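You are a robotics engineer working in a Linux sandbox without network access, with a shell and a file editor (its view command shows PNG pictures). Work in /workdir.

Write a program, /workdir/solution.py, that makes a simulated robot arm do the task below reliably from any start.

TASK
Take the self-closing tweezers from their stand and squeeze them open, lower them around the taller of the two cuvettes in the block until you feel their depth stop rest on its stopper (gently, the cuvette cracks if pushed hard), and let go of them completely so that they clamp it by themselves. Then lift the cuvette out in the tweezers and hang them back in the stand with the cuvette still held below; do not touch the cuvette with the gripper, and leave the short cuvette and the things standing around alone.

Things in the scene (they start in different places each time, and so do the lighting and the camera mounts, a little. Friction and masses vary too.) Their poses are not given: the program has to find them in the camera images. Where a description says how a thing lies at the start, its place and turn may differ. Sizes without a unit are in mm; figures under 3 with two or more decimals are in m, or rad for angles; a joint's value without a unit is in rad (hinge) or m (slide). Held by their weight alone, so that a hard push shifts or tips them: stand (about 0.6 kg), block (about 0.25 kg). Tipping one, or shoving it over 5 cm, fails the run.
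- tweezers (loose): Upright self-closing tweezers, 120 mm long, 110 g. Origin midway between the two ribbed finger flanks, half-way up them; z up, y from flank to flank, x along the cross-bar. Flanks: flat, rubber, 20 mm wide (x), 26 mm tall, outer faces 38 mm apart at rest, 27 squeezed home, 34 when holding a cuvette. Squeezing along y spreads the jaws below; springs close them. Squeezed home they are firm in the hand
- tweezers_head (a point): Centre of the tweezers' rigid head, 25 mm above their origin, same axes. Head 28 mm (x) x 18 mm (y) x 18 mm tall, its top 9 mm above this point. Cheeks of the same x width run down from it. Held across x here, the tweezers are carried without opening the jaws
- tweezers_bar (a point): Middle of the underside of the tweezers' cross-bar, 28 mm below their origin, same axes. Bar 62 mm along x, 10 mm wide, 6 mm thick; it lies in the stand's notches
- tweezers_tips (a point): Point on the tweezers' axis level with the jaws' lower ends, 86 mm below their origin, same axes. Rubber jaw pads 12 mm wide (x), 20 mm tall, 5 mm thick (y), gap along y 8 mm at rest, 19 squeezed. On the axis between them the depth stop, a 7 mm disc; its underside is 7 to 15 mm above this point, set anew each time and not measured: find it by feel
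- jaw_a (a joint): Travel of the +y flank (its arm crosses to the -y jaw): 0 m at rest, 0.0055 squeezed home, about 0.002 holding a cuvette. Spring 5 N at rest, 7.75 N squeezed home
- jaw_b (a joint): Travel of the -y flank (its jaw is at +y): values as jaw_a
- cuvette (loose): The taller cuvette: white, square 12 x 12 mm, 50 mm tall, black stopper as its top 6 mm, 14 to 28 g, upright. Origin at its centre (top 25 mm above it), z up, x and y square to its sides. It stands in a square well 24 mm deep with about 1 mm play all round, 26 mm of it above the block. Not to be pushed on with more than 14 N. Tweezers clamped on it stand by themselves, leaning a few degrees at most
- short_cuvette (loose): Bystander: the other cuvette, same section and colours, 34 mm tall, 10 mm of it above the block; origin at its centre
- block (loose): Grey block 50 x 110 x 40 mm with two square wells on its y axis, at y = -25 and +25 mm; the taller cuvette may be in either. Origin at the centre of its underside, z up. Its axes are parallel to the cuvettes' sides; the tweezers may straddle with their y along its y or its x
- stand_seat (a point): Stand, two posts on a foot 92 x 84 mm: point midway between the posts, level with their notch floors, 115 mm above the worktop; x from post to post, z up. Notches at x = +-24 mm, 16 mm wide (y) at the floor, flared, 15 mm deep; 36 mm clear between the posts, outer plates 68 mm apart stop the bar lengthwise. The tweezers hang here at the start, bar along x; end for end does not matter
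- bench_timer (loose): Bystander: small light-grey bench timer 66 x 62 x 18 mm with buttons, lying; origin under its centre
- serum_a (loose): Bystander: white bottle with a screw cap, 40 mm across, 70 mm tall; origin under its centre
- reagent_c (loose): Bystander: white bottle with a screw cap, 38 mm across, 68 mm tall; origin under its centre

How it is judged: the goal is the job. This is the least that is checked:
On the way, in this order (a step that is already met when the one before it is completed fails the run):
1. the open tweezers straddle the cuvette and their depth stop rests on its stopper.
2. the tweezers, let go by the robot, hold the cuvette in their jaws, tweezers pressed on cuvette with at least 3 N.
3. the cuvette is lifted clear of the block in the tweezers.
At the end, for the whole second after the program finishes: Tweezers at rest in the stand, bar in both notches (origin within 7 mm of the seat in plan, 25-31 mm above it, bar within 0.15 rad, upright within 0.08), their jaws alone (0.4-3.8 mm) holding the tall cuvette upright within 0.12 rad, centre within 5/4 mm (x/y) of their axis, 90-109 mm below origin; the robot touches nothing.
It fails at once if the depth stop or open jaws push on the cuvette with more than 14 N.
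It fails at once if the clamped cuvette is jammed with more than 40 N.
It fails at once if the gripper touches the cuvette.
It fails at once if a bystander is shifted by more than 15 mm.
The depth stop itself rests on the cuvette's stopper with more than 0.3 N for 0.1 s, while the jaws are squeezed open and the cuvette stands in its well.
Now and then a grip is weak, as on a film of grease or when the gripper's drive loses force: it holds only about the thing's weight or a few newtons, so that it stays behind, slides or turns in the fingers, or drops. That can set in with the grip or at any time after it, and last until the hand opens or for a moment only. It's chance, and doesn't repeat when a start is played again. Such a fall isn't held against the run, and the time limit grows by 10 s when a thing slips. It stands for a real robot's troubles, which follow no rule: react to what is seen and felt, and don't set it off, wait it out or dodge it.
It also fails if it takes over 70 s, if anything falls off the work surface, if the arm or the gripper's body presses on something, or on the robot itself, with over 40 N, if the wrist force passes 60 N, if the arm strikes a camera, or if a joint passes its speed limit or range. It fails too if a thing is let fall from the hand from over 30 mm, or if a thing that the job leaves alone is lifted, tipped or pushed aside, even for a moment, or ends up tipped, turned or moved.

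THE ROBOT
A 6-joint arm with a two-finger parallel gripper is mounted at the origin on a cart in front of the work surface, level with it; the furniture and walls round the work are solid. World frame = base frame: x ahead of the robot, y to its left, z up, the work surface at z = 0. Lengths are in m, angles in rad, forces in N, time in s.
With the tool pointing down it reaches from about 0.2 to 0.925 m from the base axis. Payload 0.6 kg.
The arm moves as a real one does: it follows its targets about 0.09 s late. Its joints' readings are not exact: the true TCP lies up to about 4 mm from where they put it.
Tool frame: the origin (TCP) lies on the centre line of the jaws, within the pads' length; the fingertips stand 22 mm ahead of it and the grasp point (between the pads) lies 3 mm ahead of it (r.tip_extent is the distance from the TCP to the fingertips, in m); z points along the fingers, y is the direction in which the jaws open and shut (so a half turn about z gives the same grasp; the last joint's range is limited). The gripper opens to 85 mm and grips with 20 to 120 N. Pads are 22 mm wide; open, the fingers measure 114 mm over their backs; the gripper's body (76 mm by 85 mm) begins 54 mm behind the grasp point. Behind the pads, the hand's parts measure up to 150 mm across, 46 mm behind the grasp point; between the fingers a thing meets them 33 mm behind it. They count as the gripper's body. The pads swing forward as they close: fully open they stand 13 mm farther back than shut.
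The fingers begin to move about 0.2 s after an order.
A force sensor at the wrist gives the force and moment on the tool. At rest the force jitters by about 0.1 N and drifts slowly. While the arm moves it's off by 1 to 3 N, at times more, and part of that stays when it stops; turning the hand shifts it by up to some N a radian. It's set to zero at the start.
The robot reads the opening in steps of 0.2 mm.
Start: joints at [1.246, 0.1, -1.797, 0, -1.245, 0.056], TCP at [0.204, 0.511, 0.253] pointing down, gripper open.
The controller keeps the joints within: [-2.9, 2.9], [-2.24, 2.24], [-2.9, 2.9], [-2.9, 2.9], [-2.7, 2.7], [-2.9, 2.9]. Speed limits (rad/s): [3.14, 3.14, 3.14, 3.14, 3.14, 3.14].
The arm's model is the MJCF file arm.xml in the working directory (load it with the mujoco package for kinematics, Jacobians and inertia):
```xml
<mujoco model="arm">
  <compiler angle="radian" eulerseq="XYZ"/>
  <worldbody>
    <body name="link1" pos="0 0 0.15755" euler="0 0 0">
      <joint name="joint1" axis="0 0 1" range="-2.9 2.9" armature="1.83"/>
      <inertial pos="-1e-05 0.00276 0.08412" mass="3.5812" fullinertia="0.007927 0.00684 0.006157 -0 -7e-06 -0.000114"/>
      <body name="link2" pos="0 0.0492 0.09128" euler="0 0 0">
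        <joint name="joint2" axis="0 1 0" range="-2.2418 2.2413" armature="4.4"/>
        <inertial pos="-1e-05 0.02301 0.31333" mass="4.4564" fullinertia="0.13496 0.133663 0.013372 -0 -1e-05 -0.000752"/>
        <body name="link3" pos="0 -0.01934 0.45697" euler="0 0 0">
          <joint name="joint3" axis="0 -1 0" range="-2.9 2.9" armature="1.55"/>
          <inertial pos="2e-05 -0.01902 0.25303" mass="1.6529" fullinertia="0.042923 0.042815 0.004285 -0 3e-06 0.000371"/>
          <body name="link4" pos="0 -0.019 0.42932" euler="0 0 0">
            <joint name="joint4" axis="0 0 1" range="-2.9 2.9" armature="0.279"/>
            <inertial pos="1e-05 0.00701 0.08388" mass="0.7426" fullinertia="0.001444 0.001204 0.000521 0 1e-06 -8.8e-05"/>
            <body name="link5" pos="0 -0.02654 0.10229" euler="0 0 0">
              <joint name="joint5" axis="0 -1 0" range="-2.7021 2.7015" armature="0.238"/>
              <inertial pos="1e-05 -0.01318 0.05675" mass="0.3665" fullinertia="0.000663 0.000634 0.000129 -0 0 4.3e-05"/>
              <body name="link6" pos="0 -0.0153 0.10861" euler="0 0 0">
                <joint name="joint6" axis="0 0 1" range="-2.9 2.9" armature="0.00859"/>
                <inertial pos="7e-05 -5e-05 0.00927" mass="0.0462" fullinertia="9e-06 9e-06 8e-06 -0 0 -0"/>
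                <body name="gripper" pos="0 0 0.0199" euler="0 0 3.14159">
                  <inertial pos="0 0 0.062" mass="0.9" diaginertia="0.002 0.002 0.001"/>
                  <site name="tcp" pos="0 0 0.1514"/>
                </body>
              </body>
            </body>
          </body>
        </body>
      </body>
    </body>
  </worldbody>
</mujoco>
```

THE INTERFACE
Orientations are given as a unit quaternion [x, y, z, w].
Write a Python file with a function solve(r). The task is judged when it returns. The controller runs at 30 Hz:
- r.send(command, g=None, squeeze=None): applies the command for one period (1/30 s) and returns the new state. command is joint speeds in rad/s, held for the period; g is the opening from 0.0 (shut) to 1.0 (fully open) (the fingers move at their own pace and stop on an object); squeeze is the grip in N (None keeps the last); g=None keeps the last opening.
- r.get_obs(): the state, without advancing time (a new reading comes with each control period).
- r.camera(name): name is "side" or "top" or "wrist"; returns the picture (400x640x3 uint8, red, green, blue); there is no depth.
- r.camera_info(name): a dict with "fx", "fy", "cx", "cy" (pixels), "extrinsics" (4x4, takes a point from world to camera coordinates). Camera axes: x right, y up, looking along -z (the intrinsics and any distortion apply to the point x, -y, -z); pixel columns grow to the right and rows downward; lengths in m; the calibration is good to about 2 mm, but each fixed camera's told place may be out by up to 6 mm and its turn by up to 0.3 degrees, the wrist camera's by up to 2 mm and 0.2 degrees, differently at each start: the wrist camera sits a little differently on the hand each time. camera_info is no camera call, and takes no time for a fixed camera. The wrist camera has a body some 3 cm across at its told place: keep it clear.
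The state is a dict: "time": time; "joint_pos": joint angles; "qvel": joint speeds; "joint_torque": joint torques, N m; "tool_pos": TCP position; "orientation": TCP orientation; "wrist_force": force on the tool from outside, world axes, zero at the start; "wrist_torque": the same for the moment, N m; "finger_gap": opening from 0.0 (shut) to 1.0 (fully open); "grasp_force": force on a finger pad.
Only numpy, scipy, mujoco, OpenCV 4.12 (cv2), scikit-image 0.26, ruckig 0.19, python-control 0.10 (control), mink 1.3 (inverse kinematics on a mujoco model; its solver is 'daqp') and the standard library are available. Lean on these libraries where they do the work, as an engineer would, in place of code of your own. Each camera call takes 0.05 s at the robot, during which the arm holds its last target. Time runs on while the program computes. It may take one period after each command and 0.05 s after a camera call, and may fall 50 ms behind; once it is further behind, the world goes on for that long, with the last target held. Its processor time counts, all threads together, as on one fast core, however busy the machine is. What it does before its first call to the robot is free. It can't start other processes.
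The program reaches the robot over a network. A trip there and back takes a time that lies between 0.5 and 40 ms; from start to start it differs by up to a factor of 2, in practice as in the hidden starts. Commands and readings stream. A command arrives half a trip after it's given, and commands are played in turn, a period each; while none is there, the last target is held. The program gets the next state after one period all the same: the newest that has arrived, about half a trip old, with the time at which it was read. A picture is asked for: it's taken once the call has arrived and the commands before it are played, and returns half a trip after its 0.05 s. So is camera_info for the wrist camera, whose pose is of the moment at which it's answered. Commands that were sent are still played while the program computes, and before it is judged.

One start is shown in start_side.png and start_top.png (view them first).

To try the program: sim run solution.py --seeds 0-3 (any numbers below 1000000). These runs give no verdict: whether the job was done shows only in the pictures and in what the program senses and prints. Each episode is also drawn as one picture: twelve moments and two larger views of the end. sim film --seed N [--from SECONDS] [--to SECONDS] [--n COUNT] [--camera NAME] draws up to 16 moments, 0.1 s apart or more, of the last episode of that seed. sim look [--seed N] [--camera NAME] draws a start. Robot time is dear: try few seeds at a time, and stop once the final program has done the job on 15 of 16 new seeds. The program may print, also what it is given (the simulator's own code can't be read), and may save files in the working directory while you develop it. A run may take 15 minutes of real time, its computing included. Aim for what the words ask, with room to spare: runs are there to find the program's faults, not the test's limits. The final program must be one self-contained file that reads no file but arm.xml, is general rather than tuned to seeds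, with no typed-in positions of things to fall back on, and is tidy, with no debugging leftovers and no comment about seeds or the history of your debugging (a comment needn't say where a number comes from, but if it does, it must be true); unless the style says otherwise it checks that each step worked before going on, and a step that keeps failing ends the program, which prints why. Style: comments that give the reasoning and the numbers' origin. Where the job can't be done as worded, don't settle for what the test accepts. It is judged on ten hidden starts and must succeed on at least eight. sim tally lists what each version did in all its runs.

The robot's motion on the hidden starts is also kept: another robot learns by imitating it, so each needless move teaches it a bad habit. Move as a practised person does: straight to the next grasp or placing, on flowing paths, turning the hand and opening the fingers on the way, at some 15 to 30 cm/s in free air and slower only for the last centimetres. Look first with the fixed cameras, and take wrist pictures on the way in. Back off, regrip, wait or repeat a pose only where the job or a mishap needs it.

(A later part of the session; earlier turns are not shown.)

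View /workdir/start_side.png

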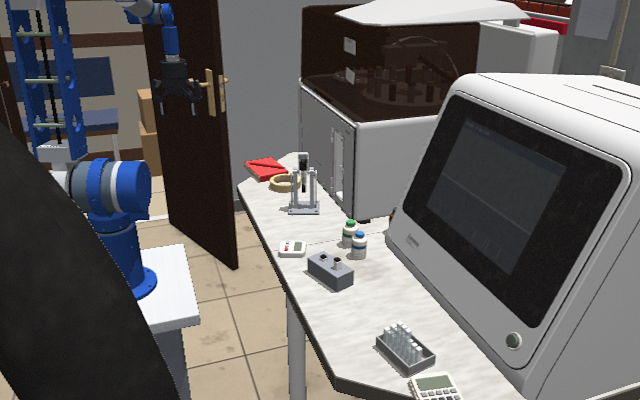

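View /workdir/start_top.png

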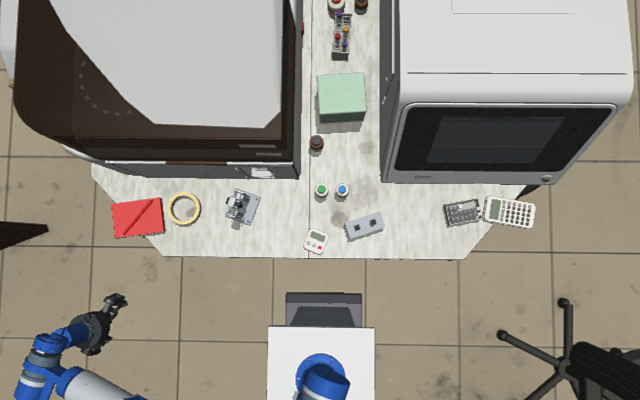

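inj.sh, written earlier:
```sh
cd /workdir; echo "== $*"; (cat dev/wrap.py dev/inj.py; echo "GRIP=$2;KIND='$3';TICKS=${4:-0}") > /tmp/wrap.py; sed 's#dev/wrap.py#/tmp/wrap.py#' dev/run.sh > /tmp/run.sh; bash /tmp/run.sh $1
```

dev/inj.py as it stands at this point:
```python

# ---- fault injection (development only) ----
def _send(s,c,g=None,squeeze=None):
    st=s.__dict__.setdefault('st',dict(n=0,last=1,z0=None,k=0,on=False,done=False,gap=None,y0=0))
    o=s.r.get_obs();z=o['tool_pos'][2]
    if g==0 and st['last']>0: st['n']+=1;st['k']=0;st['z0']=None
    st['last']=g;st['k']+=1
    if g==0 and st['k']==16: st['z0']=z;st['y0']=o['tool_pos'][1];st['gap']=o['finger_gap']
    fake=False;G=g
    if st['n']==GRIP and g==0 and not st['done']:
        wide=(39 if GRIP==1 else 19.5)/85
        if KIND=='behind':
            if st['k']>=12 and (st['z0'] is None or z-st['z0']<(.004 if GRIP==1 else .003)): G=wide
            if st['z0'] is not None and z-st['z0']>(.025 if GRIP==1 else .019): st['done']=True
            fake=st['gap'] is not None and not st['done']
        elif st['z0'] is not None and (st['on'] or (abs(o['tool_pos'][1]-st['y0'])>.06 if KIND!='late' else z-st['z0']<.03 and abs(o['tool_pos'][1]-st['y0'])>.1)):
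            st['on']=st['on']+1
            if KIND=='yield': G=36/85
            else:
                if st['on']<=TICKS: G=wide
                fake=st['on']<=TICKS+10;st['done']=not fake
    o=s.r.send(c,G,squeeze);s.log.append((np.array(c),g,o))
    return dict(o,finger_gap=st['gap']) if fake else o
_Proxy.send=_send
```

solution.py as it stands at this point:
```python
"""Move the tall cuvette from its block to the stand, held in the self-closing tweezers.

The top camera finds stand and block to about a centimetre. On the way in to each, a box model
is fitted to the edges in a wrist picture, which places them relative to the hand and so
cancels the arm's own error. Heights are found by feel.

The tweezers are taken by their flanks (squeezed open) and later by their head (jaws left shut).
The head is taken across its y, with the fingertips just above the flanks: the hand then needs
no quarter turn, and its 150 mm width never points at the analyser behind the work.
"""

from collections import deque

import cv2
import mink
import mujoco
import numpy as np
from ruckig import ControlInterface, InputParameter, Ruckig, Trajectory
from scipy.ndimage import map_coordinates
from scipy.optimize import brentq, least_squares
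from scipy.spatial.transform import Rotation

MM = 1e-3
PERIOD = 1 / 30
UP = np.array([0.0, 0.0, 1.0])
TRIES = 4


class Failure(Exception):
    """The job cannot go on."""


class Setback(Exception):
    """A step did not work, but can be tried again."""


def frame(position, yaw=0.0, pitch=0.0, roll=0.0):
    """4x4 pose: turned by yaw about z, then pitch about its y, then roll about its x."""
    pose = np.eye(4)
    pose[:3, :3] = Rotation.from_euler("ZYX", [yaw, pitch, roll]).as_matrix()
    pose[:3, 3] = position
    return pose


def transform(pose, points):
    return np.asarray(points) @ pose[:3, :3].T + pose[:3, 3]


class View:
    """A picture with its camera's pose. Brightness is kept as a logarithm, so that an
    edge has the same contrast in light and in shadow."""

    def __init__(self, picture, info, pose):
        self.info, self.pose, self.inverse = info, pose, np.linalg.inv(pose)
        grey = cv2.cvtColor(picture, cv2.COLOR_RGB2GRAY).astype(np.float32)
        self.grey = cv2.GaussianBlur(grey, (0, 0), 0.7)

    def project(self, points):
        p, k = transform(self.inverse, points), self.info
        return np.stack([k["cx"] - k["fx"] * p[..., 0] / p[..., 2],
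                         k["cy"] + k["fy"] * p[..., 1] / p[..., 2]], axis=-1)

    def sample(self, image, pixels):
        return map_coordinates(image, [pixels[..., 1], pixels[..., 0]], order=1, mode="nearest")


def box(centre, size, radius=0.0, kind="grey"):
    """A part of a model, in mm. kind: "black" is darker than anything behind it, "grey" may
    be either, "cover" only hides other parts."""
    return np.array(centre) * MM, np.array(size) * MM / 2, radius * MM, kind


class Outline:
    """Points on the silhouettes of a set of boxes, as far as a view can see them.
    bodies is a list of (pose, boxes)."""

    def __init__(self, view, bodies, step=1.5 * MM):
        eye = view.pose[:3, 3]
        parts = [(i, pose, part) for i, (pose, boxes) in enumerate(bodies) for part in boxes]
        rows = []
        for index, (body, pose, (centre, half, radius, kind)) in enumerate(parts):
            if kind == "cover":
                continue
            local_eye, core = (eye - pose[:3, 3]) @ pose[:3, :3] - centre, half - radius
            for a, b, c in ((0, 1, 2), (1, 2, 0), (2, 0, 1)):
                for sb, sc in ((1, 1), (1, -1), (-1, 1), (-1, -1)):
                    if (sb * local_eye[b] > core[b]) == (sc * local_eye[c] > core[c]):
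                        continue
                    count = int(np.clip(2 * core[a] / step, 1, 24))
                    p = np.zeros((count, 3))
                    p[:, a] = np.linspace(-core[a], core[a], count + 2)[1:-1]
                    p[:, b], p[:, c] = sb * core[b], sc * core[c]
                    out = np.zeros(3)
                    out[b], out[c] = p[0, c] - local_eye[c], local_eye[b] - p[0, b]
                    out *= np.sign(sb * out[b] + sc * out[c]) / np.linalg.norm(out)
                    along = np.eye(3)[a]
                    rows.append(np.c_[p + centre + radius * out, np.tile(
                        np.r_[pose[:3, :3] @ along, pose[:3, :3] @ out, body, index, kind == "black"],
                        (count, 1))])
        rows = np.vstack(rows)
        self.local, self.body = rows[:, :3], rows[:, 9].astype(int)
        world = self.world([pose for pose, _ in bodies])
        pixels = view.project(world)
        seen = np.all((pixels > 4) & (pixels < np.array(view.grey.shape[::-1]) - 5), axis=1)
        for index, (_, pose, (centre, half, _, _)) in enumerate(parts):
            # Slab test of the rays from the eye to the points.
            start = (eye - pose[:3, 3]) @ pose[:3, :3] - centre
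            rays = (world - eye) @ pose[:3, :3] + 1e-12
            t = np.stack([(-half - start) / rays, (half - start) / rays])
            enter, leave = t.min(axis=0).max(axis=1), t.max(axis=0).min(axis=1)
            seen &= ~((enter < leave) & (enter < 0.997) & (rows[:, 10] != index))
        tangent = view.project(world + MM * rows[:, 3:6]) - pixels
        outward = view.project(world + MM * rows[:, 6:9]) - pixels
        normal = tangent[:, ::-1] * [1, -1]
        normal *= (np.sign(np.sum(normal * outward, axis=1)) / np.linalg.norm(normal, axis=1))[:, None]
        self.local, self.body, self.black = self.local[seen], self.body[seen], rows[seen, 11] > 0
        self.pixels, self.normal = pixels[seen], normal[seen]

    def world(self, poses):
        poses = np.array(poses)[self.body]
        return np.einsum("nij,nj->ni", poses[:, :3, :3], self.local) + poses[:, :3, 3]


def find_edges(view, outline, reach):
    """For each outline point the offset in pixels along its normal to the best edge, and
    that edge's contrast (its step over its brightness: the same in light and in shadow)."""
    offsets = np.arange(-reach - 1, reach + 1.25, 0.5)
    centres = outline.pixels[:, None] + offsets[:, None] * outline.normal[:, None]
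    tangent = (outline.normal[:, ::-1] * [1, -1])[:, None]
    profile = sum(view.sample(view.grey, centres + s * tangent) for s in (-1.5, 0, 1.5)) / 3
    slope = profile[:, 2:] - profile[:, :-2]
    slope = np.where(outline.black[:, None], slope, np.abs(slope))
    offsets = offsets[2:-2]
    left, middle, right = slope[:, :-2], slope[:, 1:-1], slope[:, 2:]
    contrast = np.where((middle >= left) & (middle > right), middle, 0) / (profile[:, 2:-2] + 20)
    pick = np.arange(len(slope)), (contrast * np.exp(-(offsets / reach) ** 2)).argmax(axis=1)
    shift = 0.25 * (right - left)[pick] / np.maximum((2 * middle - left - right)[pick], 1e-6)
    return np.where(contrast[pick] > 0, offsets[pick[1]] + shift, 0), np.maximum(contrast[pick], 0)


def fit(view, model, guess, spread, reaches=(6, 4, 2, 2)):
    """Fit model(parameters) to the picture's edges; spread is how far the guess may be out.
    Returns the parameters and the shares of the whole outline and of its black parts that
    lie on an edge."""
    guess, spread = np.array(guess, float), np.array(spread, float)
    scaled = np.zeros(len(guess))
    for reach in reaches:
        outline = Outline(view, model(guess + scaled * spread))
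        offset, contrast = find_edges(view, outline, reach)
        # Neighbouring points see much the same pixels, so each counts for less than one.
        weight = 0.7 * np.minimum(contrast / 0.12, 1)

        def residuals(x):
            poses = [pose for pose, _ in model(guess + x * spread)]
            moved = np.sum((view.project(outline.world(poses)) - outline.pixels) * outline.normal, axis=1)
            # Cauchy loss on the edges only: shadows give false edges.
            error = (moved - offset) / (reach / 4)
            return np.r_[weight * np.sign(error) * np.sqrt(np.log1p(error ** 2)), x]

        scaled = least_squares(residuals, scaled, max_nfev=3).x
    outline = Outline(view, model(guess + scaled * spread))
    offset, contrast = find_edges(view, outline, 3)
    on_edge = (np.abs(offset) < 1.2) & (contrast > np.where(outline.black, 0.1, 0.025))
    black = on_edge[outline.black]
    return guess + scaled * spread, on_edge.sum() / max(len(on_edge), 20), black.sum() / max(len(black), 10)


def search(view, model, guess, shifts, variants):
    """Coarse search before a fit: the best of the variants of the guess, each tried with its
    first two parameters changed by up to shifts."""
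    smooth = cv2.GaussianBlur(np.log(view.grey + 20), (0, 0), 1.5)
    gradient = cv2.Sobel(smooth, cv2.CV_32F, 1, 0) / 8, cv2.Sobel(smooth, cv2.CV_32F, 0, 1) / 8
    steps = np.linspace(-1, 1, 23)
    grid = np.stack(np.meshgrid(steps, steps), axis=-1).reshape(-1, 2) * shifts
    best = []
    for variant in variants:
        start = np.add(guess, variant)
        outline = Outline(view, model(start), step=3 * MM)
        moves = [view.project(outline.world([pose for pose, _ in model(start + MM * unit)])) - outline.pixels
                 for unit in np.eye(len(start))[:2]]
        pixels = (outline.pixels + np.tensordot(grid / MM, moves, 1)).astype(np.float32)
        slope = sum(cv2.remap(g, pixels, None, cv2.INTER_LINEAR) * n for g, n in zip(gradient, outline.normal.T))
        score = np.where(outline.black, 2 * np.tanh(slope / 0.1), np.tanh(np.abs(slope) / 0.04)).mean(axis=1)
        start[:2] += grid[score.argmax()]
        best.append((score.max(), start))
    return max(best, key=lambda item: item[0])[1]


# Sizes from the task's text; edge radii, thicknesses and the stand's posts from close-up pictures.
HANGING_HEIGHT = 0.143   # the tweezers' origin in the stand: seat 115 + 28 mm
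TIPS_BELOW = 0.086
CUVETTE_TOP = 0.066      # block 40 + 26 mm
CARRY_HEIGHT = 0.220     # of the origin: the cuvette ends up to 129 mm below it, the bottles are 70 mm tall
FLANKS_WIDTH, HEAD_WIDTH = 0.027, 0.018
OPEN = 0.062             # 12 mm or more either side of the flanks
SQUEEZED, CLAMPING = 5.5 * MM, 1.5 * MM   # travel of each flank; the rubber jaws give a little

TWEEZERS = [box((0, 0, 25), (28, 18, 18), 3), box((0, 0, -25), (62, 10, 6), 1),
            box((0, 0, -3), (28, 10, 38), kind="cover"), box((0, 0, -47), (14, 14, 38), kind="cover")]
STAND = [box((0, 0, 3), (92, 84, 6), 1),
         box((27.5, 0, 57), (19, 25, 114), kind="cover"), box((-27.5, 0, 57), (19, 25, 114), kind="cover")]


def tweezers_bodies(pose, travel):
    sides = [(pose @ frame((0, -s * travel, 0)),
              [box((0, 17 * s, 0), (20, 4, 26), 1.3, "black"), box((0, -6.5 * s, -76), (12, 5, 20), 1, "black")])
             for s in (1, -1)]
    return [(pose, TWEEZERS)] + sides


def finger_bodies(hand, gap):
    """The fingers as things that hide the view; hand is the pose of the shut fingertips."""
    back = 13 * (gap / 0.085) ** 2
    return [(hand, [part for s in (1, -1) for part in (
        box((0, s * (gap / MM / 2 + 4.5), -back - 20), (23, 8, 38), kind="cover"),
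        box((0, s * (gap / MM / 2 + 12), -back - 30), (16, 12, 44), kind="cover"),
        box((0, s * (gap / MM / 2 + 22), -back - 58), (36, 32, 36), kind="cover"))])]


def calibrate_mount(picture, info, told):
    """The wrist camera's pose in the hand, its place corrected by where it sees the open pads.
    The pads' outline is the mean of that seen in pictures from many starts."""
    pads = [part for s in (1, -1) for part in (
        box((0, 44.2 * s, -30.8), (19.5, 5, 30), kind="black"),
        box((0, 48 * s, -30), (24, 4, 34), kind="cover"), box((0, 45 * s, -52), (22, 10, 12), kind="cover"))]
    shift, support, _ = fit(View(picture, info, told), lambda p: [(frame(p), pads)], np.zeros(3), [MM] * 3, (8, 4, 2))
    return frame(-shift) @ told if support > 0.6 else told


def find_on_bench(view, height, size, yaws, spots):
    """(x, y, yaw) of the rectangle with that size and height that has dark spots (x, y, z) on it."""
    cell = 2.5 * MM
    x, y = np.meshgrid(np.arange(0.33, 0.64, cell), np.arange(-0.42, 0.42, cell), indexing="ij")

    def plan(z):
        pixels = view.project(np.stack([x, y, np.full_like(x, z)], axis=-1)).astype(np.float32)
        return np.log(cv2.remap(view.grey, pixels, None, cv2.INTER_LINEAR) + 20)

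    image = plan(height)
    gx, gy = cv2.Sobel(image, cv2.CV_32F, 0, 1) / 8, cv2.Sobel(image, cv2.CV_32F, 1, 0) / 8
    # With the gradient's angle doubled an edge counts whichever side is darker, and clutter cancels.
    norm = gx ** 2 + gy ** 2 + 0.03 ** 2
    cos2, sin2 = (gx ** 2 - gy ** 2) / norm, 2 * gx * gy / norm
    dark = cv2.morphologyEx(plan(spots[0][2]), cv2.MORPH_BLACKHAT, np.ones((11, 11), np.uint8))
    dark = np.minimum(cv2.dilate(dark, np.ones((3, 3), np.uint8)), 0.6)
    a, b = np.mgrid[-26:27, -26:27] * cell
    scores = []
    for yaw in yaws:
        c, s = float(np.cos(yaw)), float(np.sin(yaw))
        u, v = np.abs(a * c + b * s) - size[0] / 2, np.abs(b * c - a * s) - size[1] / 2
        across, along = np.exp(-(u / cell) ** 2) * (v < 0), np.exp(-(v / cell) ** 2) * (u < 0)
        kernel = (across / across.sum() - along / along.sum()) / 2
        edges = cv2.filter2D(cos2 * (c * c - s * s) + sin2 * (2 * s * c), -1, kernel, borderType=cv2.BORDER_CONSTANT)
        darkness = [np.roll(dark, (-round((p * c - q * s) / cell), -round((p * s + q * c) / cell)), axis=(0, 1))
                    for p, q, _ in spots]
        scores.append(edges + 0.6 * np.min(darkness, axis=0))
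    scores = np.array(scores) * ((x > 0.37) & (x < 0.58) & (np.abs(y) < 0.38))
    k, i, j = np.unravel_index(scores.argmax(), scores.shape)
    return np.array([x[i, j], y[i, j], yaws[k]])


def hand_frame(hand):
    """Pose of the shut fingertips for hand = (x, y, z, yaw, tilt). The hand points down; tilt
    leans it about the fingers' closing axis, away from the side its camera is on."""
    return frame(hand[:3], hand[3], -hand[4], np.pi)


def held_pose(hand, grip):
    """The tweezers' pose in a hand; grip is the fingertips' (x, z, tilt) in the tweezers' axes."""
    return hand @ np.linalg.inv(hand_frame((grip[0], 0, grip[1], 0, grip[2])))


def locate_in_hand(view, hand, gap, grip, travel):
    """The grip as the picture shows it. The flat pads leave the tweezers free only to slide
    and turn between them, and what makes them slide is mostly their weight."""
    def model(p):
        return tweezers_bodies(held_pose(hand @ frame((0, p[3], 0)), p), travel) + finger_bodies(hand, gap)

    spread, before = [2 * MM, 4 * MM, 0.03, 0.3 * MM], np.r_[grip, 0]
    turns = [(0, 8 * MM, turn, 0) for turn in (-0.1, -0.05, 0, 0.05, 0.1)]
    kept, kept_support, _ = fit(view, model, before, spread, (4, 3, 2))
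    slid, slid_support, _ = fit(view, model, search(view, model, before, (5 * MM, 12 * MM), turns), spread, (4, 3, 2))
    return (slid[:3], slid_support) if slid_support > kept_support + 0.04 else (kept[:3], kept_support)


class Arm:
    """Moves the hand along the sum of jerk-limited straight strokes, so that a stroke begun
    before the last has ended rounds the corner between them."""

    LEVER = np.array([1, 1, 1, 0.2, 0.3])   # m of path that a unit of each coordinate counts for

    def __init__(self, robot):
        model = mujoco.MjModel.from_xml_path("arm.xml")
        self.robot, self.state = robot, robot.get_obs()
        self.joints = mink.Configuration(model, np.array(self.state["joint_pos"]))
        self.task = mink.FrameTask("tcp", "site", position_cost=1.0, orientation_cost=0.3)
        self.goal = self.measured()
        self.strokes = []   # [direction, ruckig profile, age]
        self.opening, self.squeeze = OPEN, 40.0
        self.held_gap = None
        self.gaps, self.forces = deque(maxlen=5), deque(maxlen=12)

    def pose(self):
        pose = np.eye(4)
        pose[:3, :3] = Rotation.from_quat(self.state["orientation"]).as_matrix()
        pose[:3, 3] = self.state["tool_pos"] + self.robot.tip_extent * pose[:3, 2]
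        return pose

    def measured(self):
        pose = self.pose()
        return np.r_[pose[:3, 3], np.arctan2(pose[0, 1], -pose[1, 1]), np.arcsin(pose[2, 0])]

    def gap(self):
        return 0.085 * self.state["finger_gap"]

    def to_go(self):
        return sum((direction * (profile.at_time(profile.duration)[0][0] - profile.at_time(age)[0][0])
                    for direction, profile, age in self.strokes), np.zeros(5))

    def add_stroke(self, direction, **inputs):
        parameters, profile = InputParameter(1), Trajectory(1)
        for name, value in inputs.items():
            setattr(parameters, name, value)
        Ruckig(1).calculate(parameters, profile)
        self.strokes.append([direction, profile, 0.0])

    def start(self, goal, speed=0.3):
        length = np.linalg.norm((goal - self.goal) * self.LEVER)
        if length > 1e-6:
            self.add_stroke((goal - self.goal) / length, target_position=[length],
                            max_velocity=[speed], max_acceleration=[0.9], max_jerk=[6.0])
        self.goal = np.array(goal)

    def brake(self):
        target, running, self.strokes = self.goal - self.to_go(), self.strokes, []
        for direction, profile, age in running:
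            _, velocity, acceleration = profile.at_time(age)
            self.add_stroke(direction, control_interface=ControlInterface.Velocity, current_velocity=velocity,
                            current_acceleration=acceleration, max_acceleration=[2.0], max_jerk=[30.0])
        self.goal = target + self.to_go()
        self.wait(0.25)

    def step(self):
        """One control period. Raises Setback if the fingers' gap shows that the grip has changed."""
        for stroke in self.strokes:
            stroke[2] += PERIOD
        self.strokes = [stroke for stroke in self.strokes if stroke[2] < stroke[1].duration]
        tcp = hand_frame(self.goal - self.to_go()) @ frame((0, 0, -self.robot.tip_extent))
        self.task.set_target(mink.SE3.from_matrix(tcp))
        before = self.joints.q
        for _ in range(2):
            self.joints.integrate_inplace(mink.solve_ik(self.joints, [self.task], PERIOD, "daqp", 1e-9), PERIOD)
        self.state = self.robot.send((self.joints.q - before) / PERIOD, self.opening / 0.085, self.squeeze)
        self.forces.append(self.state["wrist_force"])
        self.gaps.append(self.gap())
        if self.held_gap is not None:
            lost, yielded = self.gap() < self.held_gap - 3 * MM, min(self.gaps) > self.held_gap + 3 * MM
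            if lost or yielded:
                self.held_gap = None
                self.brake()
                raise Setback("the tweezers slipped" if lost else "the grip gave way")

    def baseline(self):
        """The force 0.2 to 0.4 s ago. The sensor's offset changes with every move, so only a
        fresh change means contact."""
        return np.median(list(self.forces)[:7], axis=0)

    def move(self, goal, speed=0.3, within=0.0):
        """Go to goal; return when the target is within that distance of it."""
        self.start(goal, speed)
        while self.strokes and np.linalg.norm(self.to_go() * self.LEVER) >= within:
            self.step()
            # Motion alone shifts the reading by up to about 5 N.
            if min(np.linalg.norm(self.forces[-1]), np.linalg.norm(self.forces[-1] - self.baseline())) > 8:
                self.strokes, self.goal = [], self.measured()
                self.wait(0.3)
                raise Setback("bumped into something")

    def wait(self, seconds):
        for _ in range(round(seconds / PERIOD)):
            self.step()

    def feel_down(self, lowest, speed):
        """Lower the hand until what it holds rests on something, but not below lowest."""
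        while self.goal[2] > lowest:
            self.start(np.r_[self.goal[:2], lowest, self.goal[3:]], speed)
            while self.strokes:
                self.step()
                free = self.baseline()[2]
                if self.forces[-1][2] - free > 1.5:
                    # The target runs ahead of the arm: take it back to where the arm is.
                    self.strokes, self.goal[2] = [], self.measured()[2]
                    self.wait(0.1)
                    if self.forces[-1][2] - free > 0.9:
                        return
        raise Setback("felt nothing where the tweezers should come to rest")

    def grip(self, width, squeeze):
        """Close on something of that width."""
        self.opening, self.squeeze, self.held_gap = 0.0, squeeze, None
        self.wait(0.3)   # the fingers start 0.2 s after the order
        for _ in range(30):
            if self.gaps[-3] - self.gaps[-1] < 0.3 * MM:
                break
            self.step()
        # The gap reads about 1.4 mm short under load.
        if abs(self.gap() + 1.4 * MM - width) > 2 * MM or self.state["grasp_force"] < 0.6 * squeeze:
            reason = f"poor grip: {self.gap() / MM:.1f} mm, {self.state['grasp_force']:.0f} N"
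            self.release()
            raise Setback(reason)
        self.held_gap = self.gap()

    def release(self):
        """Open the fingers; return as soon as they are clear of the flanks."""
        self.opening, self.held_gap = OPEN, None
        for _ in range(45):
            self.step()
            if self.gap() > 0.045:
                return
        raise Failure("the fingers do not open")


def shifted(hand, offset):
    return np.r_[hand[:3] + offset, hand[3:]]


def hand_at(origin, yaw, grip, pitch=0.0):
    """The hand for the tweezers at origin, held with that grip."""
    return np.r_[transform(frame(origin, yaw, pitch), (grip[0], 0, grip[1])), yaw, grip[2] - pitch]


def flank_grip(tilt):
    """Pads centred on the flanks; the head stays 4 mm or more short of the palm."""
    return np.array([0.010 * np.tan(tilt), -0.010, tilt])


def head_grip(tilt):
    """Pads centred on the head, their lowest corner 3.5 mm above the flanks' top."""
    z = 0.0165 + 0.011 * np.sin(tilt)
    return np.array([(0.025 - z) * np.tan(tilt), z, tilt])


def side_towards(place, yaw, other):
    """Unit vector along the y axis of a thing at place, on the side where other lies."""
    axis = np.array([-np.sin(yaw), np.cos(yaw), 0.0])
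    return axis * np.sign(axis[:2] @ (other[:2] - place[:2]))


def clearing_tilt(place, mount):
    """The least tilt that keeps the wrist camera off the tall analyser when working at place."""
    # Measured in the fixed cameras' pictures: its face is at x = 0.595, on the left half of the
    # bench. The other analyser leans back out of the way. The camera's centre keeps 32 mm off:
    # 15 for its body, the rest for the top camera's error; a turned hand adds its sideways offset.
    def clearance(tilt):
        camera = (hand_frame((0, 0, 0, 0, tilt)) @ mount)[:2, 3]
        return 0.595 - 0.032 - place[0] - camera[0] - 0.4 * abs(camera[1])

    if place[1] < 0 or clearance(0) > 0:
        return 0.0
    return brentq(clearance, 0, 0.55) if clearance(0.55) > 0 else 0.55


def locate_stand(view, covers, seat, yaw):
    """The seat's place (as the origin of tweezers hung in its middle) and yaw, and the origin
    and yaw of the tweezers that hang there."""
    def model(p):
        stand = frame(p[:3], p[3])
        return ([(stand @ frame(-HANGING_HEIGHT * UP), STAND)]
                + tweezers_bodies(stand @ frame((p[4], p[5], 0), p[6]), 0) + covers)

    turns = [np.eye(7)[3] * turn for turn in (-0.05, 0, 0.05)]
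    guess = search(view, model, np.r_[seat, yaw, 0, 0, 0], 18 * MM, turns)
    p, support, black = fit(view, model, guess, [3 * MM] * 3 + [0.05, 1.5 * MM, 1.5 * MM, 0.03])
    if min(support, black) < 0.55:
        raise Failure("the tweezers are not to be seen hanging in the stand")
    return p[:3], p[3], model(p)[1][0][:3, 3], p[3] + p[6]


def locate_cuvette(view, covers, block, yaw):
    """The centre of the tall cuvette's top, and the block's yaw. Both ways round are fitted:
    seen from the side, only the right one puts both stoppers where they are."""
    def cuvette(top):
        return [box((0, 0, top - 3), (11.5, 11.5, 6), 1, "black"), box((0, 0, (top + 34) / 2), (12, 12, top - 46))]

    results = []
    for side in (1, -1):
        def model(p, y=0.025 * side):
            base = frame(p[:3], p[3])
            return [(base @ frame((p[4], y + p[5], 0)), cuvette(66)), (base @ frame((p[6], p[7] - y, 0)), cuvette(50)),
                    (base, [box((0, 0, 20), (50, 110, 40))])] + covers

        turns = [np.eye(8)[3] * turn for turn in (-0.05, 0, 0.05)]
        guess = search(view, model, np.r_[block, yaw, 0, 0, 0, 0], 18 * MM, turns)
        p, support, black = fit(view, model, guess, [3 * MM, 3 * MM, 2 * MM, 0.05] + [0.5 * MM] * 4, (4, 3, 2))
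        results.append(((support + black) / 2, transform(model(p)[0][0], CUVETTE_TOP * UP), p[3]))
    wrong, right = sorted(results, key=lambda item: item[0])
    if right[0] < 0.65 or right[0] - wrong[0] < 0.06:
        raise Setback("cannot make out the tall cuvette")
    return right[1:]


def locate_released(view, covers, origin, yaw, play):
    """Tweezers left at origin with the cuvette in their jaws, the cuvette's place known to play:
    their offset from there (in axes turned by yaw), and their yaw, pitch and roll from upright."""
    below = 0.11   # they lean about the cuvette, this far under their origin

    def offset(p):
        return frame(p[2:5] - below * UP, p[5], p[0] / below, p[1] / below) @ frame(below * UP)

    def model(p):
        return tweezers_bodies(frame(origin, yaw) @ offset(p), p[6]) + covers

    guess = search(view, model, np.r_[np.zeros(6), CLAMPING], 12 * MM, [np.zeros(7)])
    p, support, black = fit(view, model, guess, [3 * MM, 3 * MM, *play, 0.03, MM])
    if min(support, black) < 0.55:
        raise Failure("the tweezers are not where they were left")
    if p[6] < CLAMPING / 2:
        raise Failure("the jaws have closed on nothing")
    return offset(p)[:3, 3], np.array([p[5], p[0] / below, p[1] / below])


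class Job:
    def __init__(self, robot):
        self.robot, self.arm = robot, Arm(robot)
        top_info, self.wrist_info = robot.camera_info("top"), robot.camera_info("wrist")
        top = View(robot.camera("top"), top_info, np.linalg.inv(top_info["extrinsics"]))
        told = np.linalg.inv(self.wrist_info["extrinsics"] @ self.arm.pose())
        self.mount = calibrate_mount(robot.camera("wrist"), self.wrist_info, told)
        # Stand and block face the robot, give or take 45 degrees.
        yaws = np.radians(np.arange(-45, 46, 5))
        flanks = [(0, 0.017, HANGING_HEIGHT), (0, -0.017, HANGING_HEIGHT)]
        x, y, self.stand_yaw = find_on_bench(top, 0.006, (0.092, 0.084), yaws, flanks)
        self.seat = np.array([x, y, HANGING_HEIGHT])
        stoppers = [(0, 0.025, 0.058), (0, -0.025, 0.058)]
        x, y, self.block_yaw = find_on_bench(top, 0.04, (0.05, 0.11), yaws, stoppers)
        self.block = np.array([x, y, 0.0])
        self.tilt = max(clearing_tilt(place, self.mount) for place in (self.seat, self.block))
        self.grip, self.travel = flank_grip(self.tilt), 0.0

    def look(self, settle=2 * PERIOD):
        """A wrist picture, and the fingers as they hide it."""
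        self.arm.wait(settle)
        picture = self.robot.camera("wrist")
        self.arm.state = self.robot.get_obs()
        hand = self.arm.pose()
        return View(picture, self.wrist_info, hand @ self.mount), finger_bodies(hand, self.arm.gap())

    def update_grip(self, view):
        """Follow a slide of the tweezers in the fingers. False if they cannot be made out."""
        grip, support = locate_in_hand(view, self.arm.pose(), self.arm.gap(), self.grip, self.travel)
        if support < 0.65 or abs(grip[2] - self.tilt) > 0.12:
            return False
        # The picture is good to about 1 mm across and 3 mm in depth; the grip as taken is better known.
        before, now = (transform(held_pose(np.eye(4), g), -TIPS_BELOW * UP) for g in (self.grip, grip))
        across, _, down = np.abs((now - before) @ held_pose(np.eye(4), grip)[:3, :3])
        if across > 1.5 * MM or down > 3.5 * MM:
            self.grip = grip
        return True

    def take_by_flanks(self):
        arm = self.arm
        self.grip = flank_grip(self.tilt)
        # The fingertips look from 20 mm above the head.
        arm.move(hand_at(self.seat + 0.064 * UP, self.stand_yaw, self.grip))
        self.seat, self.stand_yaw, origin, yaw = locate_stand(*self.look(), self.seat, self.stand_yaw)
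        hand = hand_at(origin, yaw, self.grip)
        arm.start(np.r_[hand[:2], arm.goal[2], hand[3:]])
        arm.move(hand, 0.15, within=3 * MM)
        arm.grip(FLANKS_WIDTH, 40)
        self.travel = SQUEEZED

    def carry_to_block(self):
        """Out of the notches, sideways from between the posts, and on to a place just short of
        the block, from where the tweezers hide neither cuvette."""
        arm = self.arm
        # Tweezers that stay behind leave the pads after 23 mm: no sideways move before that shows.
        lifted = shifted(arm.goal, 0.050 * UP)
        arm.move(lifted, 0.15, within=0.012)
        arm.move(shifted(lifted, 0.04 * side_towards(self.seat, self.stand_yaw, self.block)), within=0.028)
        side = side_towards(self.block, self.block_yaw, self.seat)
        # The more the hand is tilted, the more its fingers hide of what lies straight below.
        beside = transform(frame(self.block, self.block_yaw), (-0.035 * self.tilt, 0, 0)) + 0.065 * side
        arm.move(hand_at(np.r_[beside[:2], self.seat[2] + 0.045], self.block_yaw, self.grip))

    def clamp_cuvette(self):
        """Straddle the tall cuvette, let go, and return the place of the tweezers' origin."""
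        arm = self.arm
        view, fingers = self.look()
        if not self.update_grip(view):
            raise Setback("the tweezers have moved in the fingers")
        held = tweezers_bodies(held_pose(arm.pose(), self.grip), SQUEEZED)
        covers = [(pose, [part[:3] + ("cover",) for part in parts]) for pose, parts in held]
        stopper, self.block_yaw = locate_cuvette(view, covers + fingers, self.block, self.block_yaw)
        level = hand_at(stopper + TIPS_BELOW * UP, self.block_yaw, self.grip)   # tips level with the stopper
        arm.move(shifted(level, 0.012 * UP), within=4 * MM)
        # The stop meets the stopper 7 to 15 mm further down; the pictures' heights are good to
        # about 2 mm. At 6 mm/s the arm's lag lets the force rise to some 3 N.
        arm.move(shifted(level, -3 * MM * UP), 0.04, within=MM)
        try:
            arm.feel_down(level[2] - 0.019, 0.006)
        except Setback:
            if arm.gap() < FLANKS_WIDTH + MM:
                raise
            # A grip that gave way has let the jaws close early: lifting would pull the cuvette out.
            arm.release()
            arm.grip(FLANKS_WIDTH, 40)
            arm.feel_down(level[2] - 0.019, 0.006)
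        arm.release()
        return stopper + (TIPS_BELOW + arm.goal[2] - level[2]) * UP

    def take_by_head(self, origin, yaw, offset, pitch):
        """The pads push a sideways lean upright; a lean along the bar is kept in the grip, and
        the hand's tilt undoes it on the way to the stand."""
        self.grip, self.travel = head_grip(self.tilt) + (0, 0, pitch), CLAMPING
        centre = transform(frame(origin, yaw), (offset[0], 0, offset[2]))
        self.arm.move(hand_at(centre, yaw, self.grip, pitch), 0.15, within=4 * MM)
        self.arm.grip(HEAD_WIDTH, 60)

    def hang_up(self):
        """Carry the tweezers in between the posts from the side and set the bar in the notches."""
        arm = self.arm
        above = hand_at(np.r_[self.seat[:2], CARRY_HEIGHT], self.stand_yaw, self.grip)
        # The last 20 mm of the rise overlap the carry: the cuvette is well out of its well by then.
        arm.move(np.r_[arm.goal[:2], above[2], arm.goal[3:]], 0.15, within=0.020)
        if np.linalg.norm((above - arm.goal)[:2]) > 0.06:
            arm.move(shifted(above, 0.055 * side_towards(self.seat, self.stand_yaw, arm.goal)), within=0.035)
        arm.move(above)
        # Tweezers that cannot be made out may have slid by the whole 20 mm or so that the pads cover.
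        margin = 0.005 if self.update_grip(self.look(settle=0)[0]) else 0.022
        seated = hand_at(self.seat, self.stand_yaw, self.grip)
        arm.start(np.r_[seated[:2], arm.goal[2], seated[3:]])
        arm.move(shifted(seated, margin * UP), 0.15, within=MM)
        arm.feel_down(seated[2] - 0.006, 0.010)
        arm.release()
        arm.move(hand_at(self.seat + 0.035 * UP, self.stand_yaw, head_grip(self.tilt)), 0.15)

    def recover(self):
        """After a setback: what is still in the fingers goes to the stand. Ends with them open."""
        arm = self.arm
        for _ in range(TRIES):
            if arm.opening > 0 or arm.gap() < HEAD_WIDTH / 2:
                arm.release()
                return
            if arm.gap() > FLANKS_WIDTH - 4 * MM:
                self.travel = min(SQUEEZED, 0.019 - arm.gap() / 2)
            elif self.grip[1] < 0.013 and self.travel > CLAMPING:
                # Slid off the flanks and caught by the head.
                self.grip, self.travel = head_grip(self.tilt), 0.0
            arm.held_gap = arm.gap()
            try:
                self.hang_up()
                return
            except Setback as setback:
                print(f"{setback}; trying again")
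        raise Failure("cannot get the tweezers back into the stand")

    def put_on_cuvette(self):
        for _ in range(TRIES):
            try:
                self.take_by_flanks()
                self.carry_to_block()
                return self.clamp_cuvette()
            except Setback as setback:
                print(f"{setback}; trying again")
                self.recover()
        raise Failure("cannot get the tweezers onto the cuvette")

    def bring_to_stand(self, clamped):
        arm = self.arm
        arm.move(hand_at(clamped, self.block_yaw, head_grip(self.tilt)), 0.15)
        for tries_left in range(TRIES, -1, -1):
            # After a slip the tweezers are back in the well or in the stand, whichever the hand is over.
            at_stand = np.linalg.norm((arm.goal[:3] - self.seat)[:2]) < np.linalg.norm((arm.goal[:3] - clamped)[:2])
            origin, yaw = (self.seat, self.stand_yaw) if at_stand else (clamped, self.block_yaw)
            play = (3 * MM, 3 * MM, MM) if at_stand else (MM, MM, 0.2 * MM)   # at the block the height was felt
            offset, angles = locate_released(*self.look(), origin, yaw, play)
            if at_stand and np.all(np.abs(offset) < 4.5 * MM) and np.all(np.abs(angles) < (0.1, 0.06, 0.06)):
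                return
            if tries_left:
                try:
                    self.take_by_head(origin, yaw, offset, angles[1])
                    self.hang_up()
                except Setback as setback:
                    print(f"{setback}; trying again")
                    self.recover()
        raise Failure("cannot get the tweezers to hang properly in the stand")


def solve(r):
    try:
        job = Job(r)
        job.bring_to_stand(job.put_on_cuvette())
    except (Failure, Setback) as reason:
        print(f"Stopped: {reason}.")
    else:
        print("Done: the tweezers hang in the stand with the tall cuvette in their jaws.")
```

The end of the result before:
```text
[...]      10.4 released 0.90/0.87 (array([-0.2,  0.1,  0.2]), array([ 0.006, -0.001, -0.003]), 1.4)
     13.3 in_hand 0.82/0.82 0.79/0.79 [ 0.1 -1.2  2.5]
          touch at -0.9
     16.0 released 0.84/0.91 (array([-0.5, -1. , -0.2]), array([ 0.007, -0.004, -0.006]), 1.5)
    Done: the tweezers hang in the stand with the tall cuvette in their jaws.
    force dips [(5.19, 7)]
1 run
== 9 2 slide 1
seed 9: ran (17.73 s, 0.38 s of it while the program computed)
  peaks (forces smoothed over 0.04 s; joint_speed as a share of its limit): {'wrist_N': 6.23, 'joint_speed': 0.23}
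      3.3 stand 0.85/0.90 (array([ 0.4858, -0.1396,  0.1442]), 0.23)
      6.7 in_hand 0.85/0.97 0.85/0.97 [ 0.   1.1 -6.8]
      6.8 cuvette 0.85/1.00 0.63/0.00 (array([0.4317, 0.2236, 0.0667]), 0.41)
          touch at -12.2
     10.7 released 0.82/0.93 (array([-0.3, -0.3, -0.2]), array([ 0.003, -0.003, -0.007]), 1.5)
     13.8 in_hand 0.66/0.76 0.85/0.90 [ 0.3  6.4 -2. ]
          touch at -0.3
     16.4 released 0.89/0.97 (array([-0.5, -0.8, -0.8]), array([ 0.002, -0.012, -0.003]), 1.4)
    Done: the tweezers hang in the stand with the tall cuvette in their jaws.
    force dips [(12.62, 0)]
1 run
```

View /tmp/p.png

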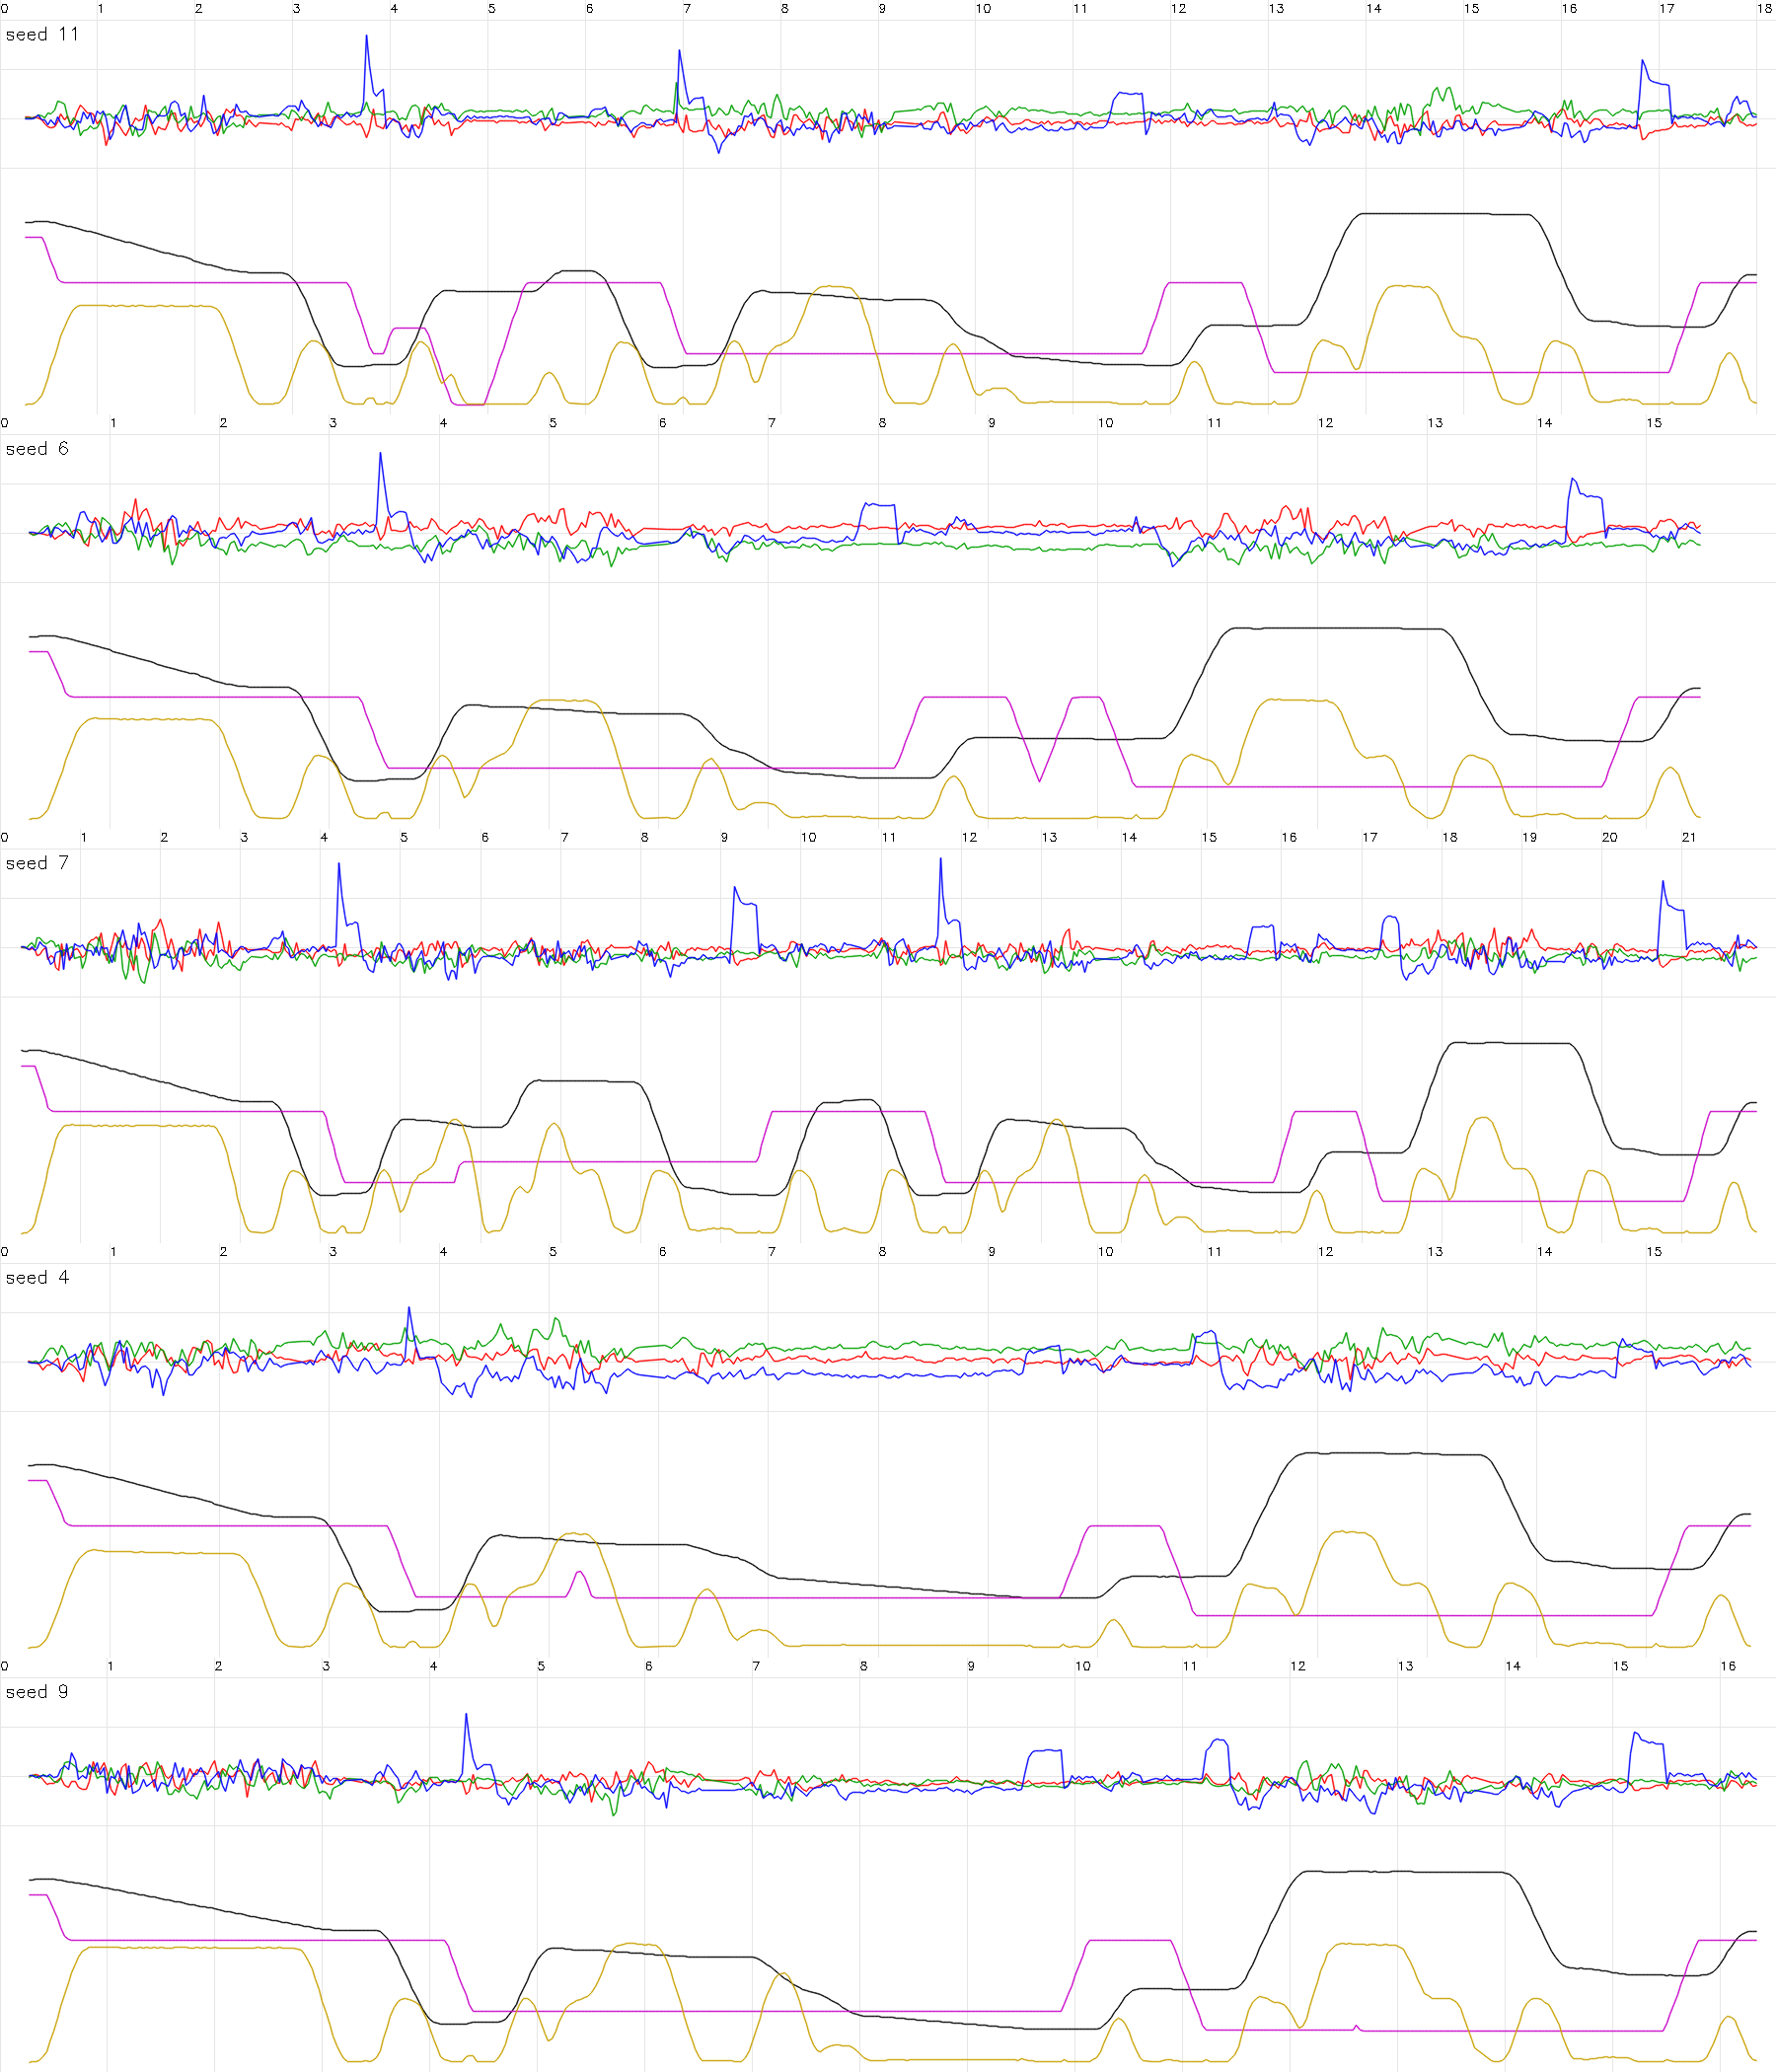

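```bash
cd /workdir; python - <<'E'
s=open('solution.py').read()
def rep(a,b):
    global s
    assert a in s,a
    s=s.replace(a,b)
rep("elif self.grip[1] < 0.013 and self.travel > CLAMPING:","elif self.grip[1] < 0.013:")
rep("arm.move(hand, 0.15, within=3 * MM)\n","arm.move(hand, 0.15, within=0.010)   # the fingers' delay covers the rest\n")
rep("arm.move(shifted(level, -3 * MM * UP), 0.04, within=MM)\n","arm.move(shifted(level, -3 * MM * UP), 0.04, within=MM)\n        lowest = level[2] - 0.021\n")
s=s.replace("arm.feel_down(level[2] - 0.019, 0.006)","arm.feel_down(lowest, 0.006)")
open('solution.py','w').write(s)
E
sed -i 's/(19 if sp/(21 if sp/' dev/wrap.py; sed -i "s/st\['k'\]=0;st\['z0'\]=None/st['k']=0;st['z0']=None;st['gap']=None/; s/st\['k'\]==16/st['k']==(19 if st['n']==2 else 16)/; s/st\['k'\]>=12 and/st['k']>=(18 if GRIP==2 else 12) and/" dev/inj.py
cat solution.py > probe.py; cat >> probe.py <<'E'
def solve(r):
    a=Arm(r);a.opening=0
    a.move(np.array([.45,.0,.26,0,.2]),within=.05);a.move(np.array([.52,-.3,.25,0,.45]));a.wait(.4)
    f0=a.baseline();a.start(np.array([.635,-.3,.25,0,.45]),.03)
    while a.strokes:
        a.step()
        if np.linalg.norm(a.forces[-1]-f0)>4: print('contact');break
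    print(a.measured(),a.forces[-1]-f0);a.strokes=[];a.goal=a.measured();a.wait(.2)
E
sim run probe.py --seeds 0; rm probe.py; bash dev/inj.sh 6 2 behind;  bash dev/inj.sh 10 2 late 6; bash dev/inj.sh 13 1 slide 5
```

```text
seed 0: ran (9.1 s)
  peaks (forces smoothed over 0.04 s; joint_speed as a share of its limit): {'wrist_N': 9.19, 'joint_speed': 0.25}
  printed:
    contact
    [ 6.19330180e-01 -2.99973738e-01  2.49932973e-01  1.04510417e-04
      4.49617916e-01] [-3.88579541  0.26176948  1.24566979]
seed 0 drawn, picture: /workdir/pics/film_57_0.png
1 run
== 6 2 behind
seed 6: ran (18.65 s, 0.38 s of it while the program computed)
  peaks (forces smoothed over 0.04 s; joint_speed as a share of its limit): {'wrist_N': 7.16, 'joint_speed': 0.22}
      2.5 stand 0.91/0.99 (array([0.4419, 0.1914, 0.1441]), -0.09)
      5.9 in_hand 0.79/0.84 0.80/0.84 [-0.5  0.6 -2.5]
      6.0 cuvette 0.81/1.00 0.60/0.00 (array([ 0.4373, -0.1846,  0.067 ]), -0.08)
          touch at -7.2
      8.9 released 0.91/0.95 (array([ 0.3,  1. , -0.1]), array([ 0.003,  0.   , -0.009]), 1.5)
    the tweezers slipped; trying again
     11.0 released 0.89/0.97 (array([-0.5, -0.4, -0. ]), array([ 0.003, -0.003,  0.005]), 1.4)
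     14.7 in_hand 0.90/0.95 0.90/0.95 [-0.2  0.5  0.9]
          touch at 0.3
     17.3 released 0.87/0.92 (array([-0.6, -0.7, -1.3]), array([-0.001, -0.006, -0.006]), 1.3)
    Done: the tweezers hang in the stand with the tall cuvette in their jaws.
    force dips [(9.72, 0)]
1 run
== 10 2 late 6
seed 10: ran (17.3 s, 0.39 s of it while the program computed)
  peaks (forces smoothed over 0.04 s; joint_speed as a share of its limit): {'wrist_N': 6.15, 'joint_speed': 0.32}
      2.8 stand 0.91/0.95 (array([0.496 , 0.1375, 0.1439]), -0.27)
      6.5 in_hand 0.88/0.97 0.84/0.93 [-0.3  0.5 -4.1]
      6.5 cuvette 0.81/1.00 0.49/0.77 (array([ 0.3935, -0.2985,  0.0669]), -0.03)
          touch at -13.3
     10.5 released 0.92/0.98 (array([-0.5,  0.2, -0.1]), array([ 0.004, -0.004,  0.001]), 1.4)
     13.9 in_hand 0.82/0.97 0.85/0.97 [-0.7  0.2  4.1]
          touch at 4.3
     15.9 released 0.89/0.97 (array([-0.3, -0.4,  0.2]), array([ 0.003,  0.01 , -0.003]), 1.5)
    Done: the tweezers hang in the stand with the tall cuvette in their jaws.
    force dips [(14.73, 0)]
1 run
== 13 1 slide 5
seed 13: ran (9.81 s, 0.22 s of it while the program computed)
  peaks (forces smoothed over 0.04 s; joint_speed as a share of its limit): {'wrist_N': 6.53, 'joint_speed': 0.37}
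      3.5 stand 0.86/0.90 (array([ 0.4624, -0.17  ,  0.1441]), -0.18)
    the tweezers slipped; trying again
      8.4 stand 0.37/0.12 Stopped: the tweezers are not to be seen hanging in the stand.
    force dips [(5.86, 7)]
1 run
```

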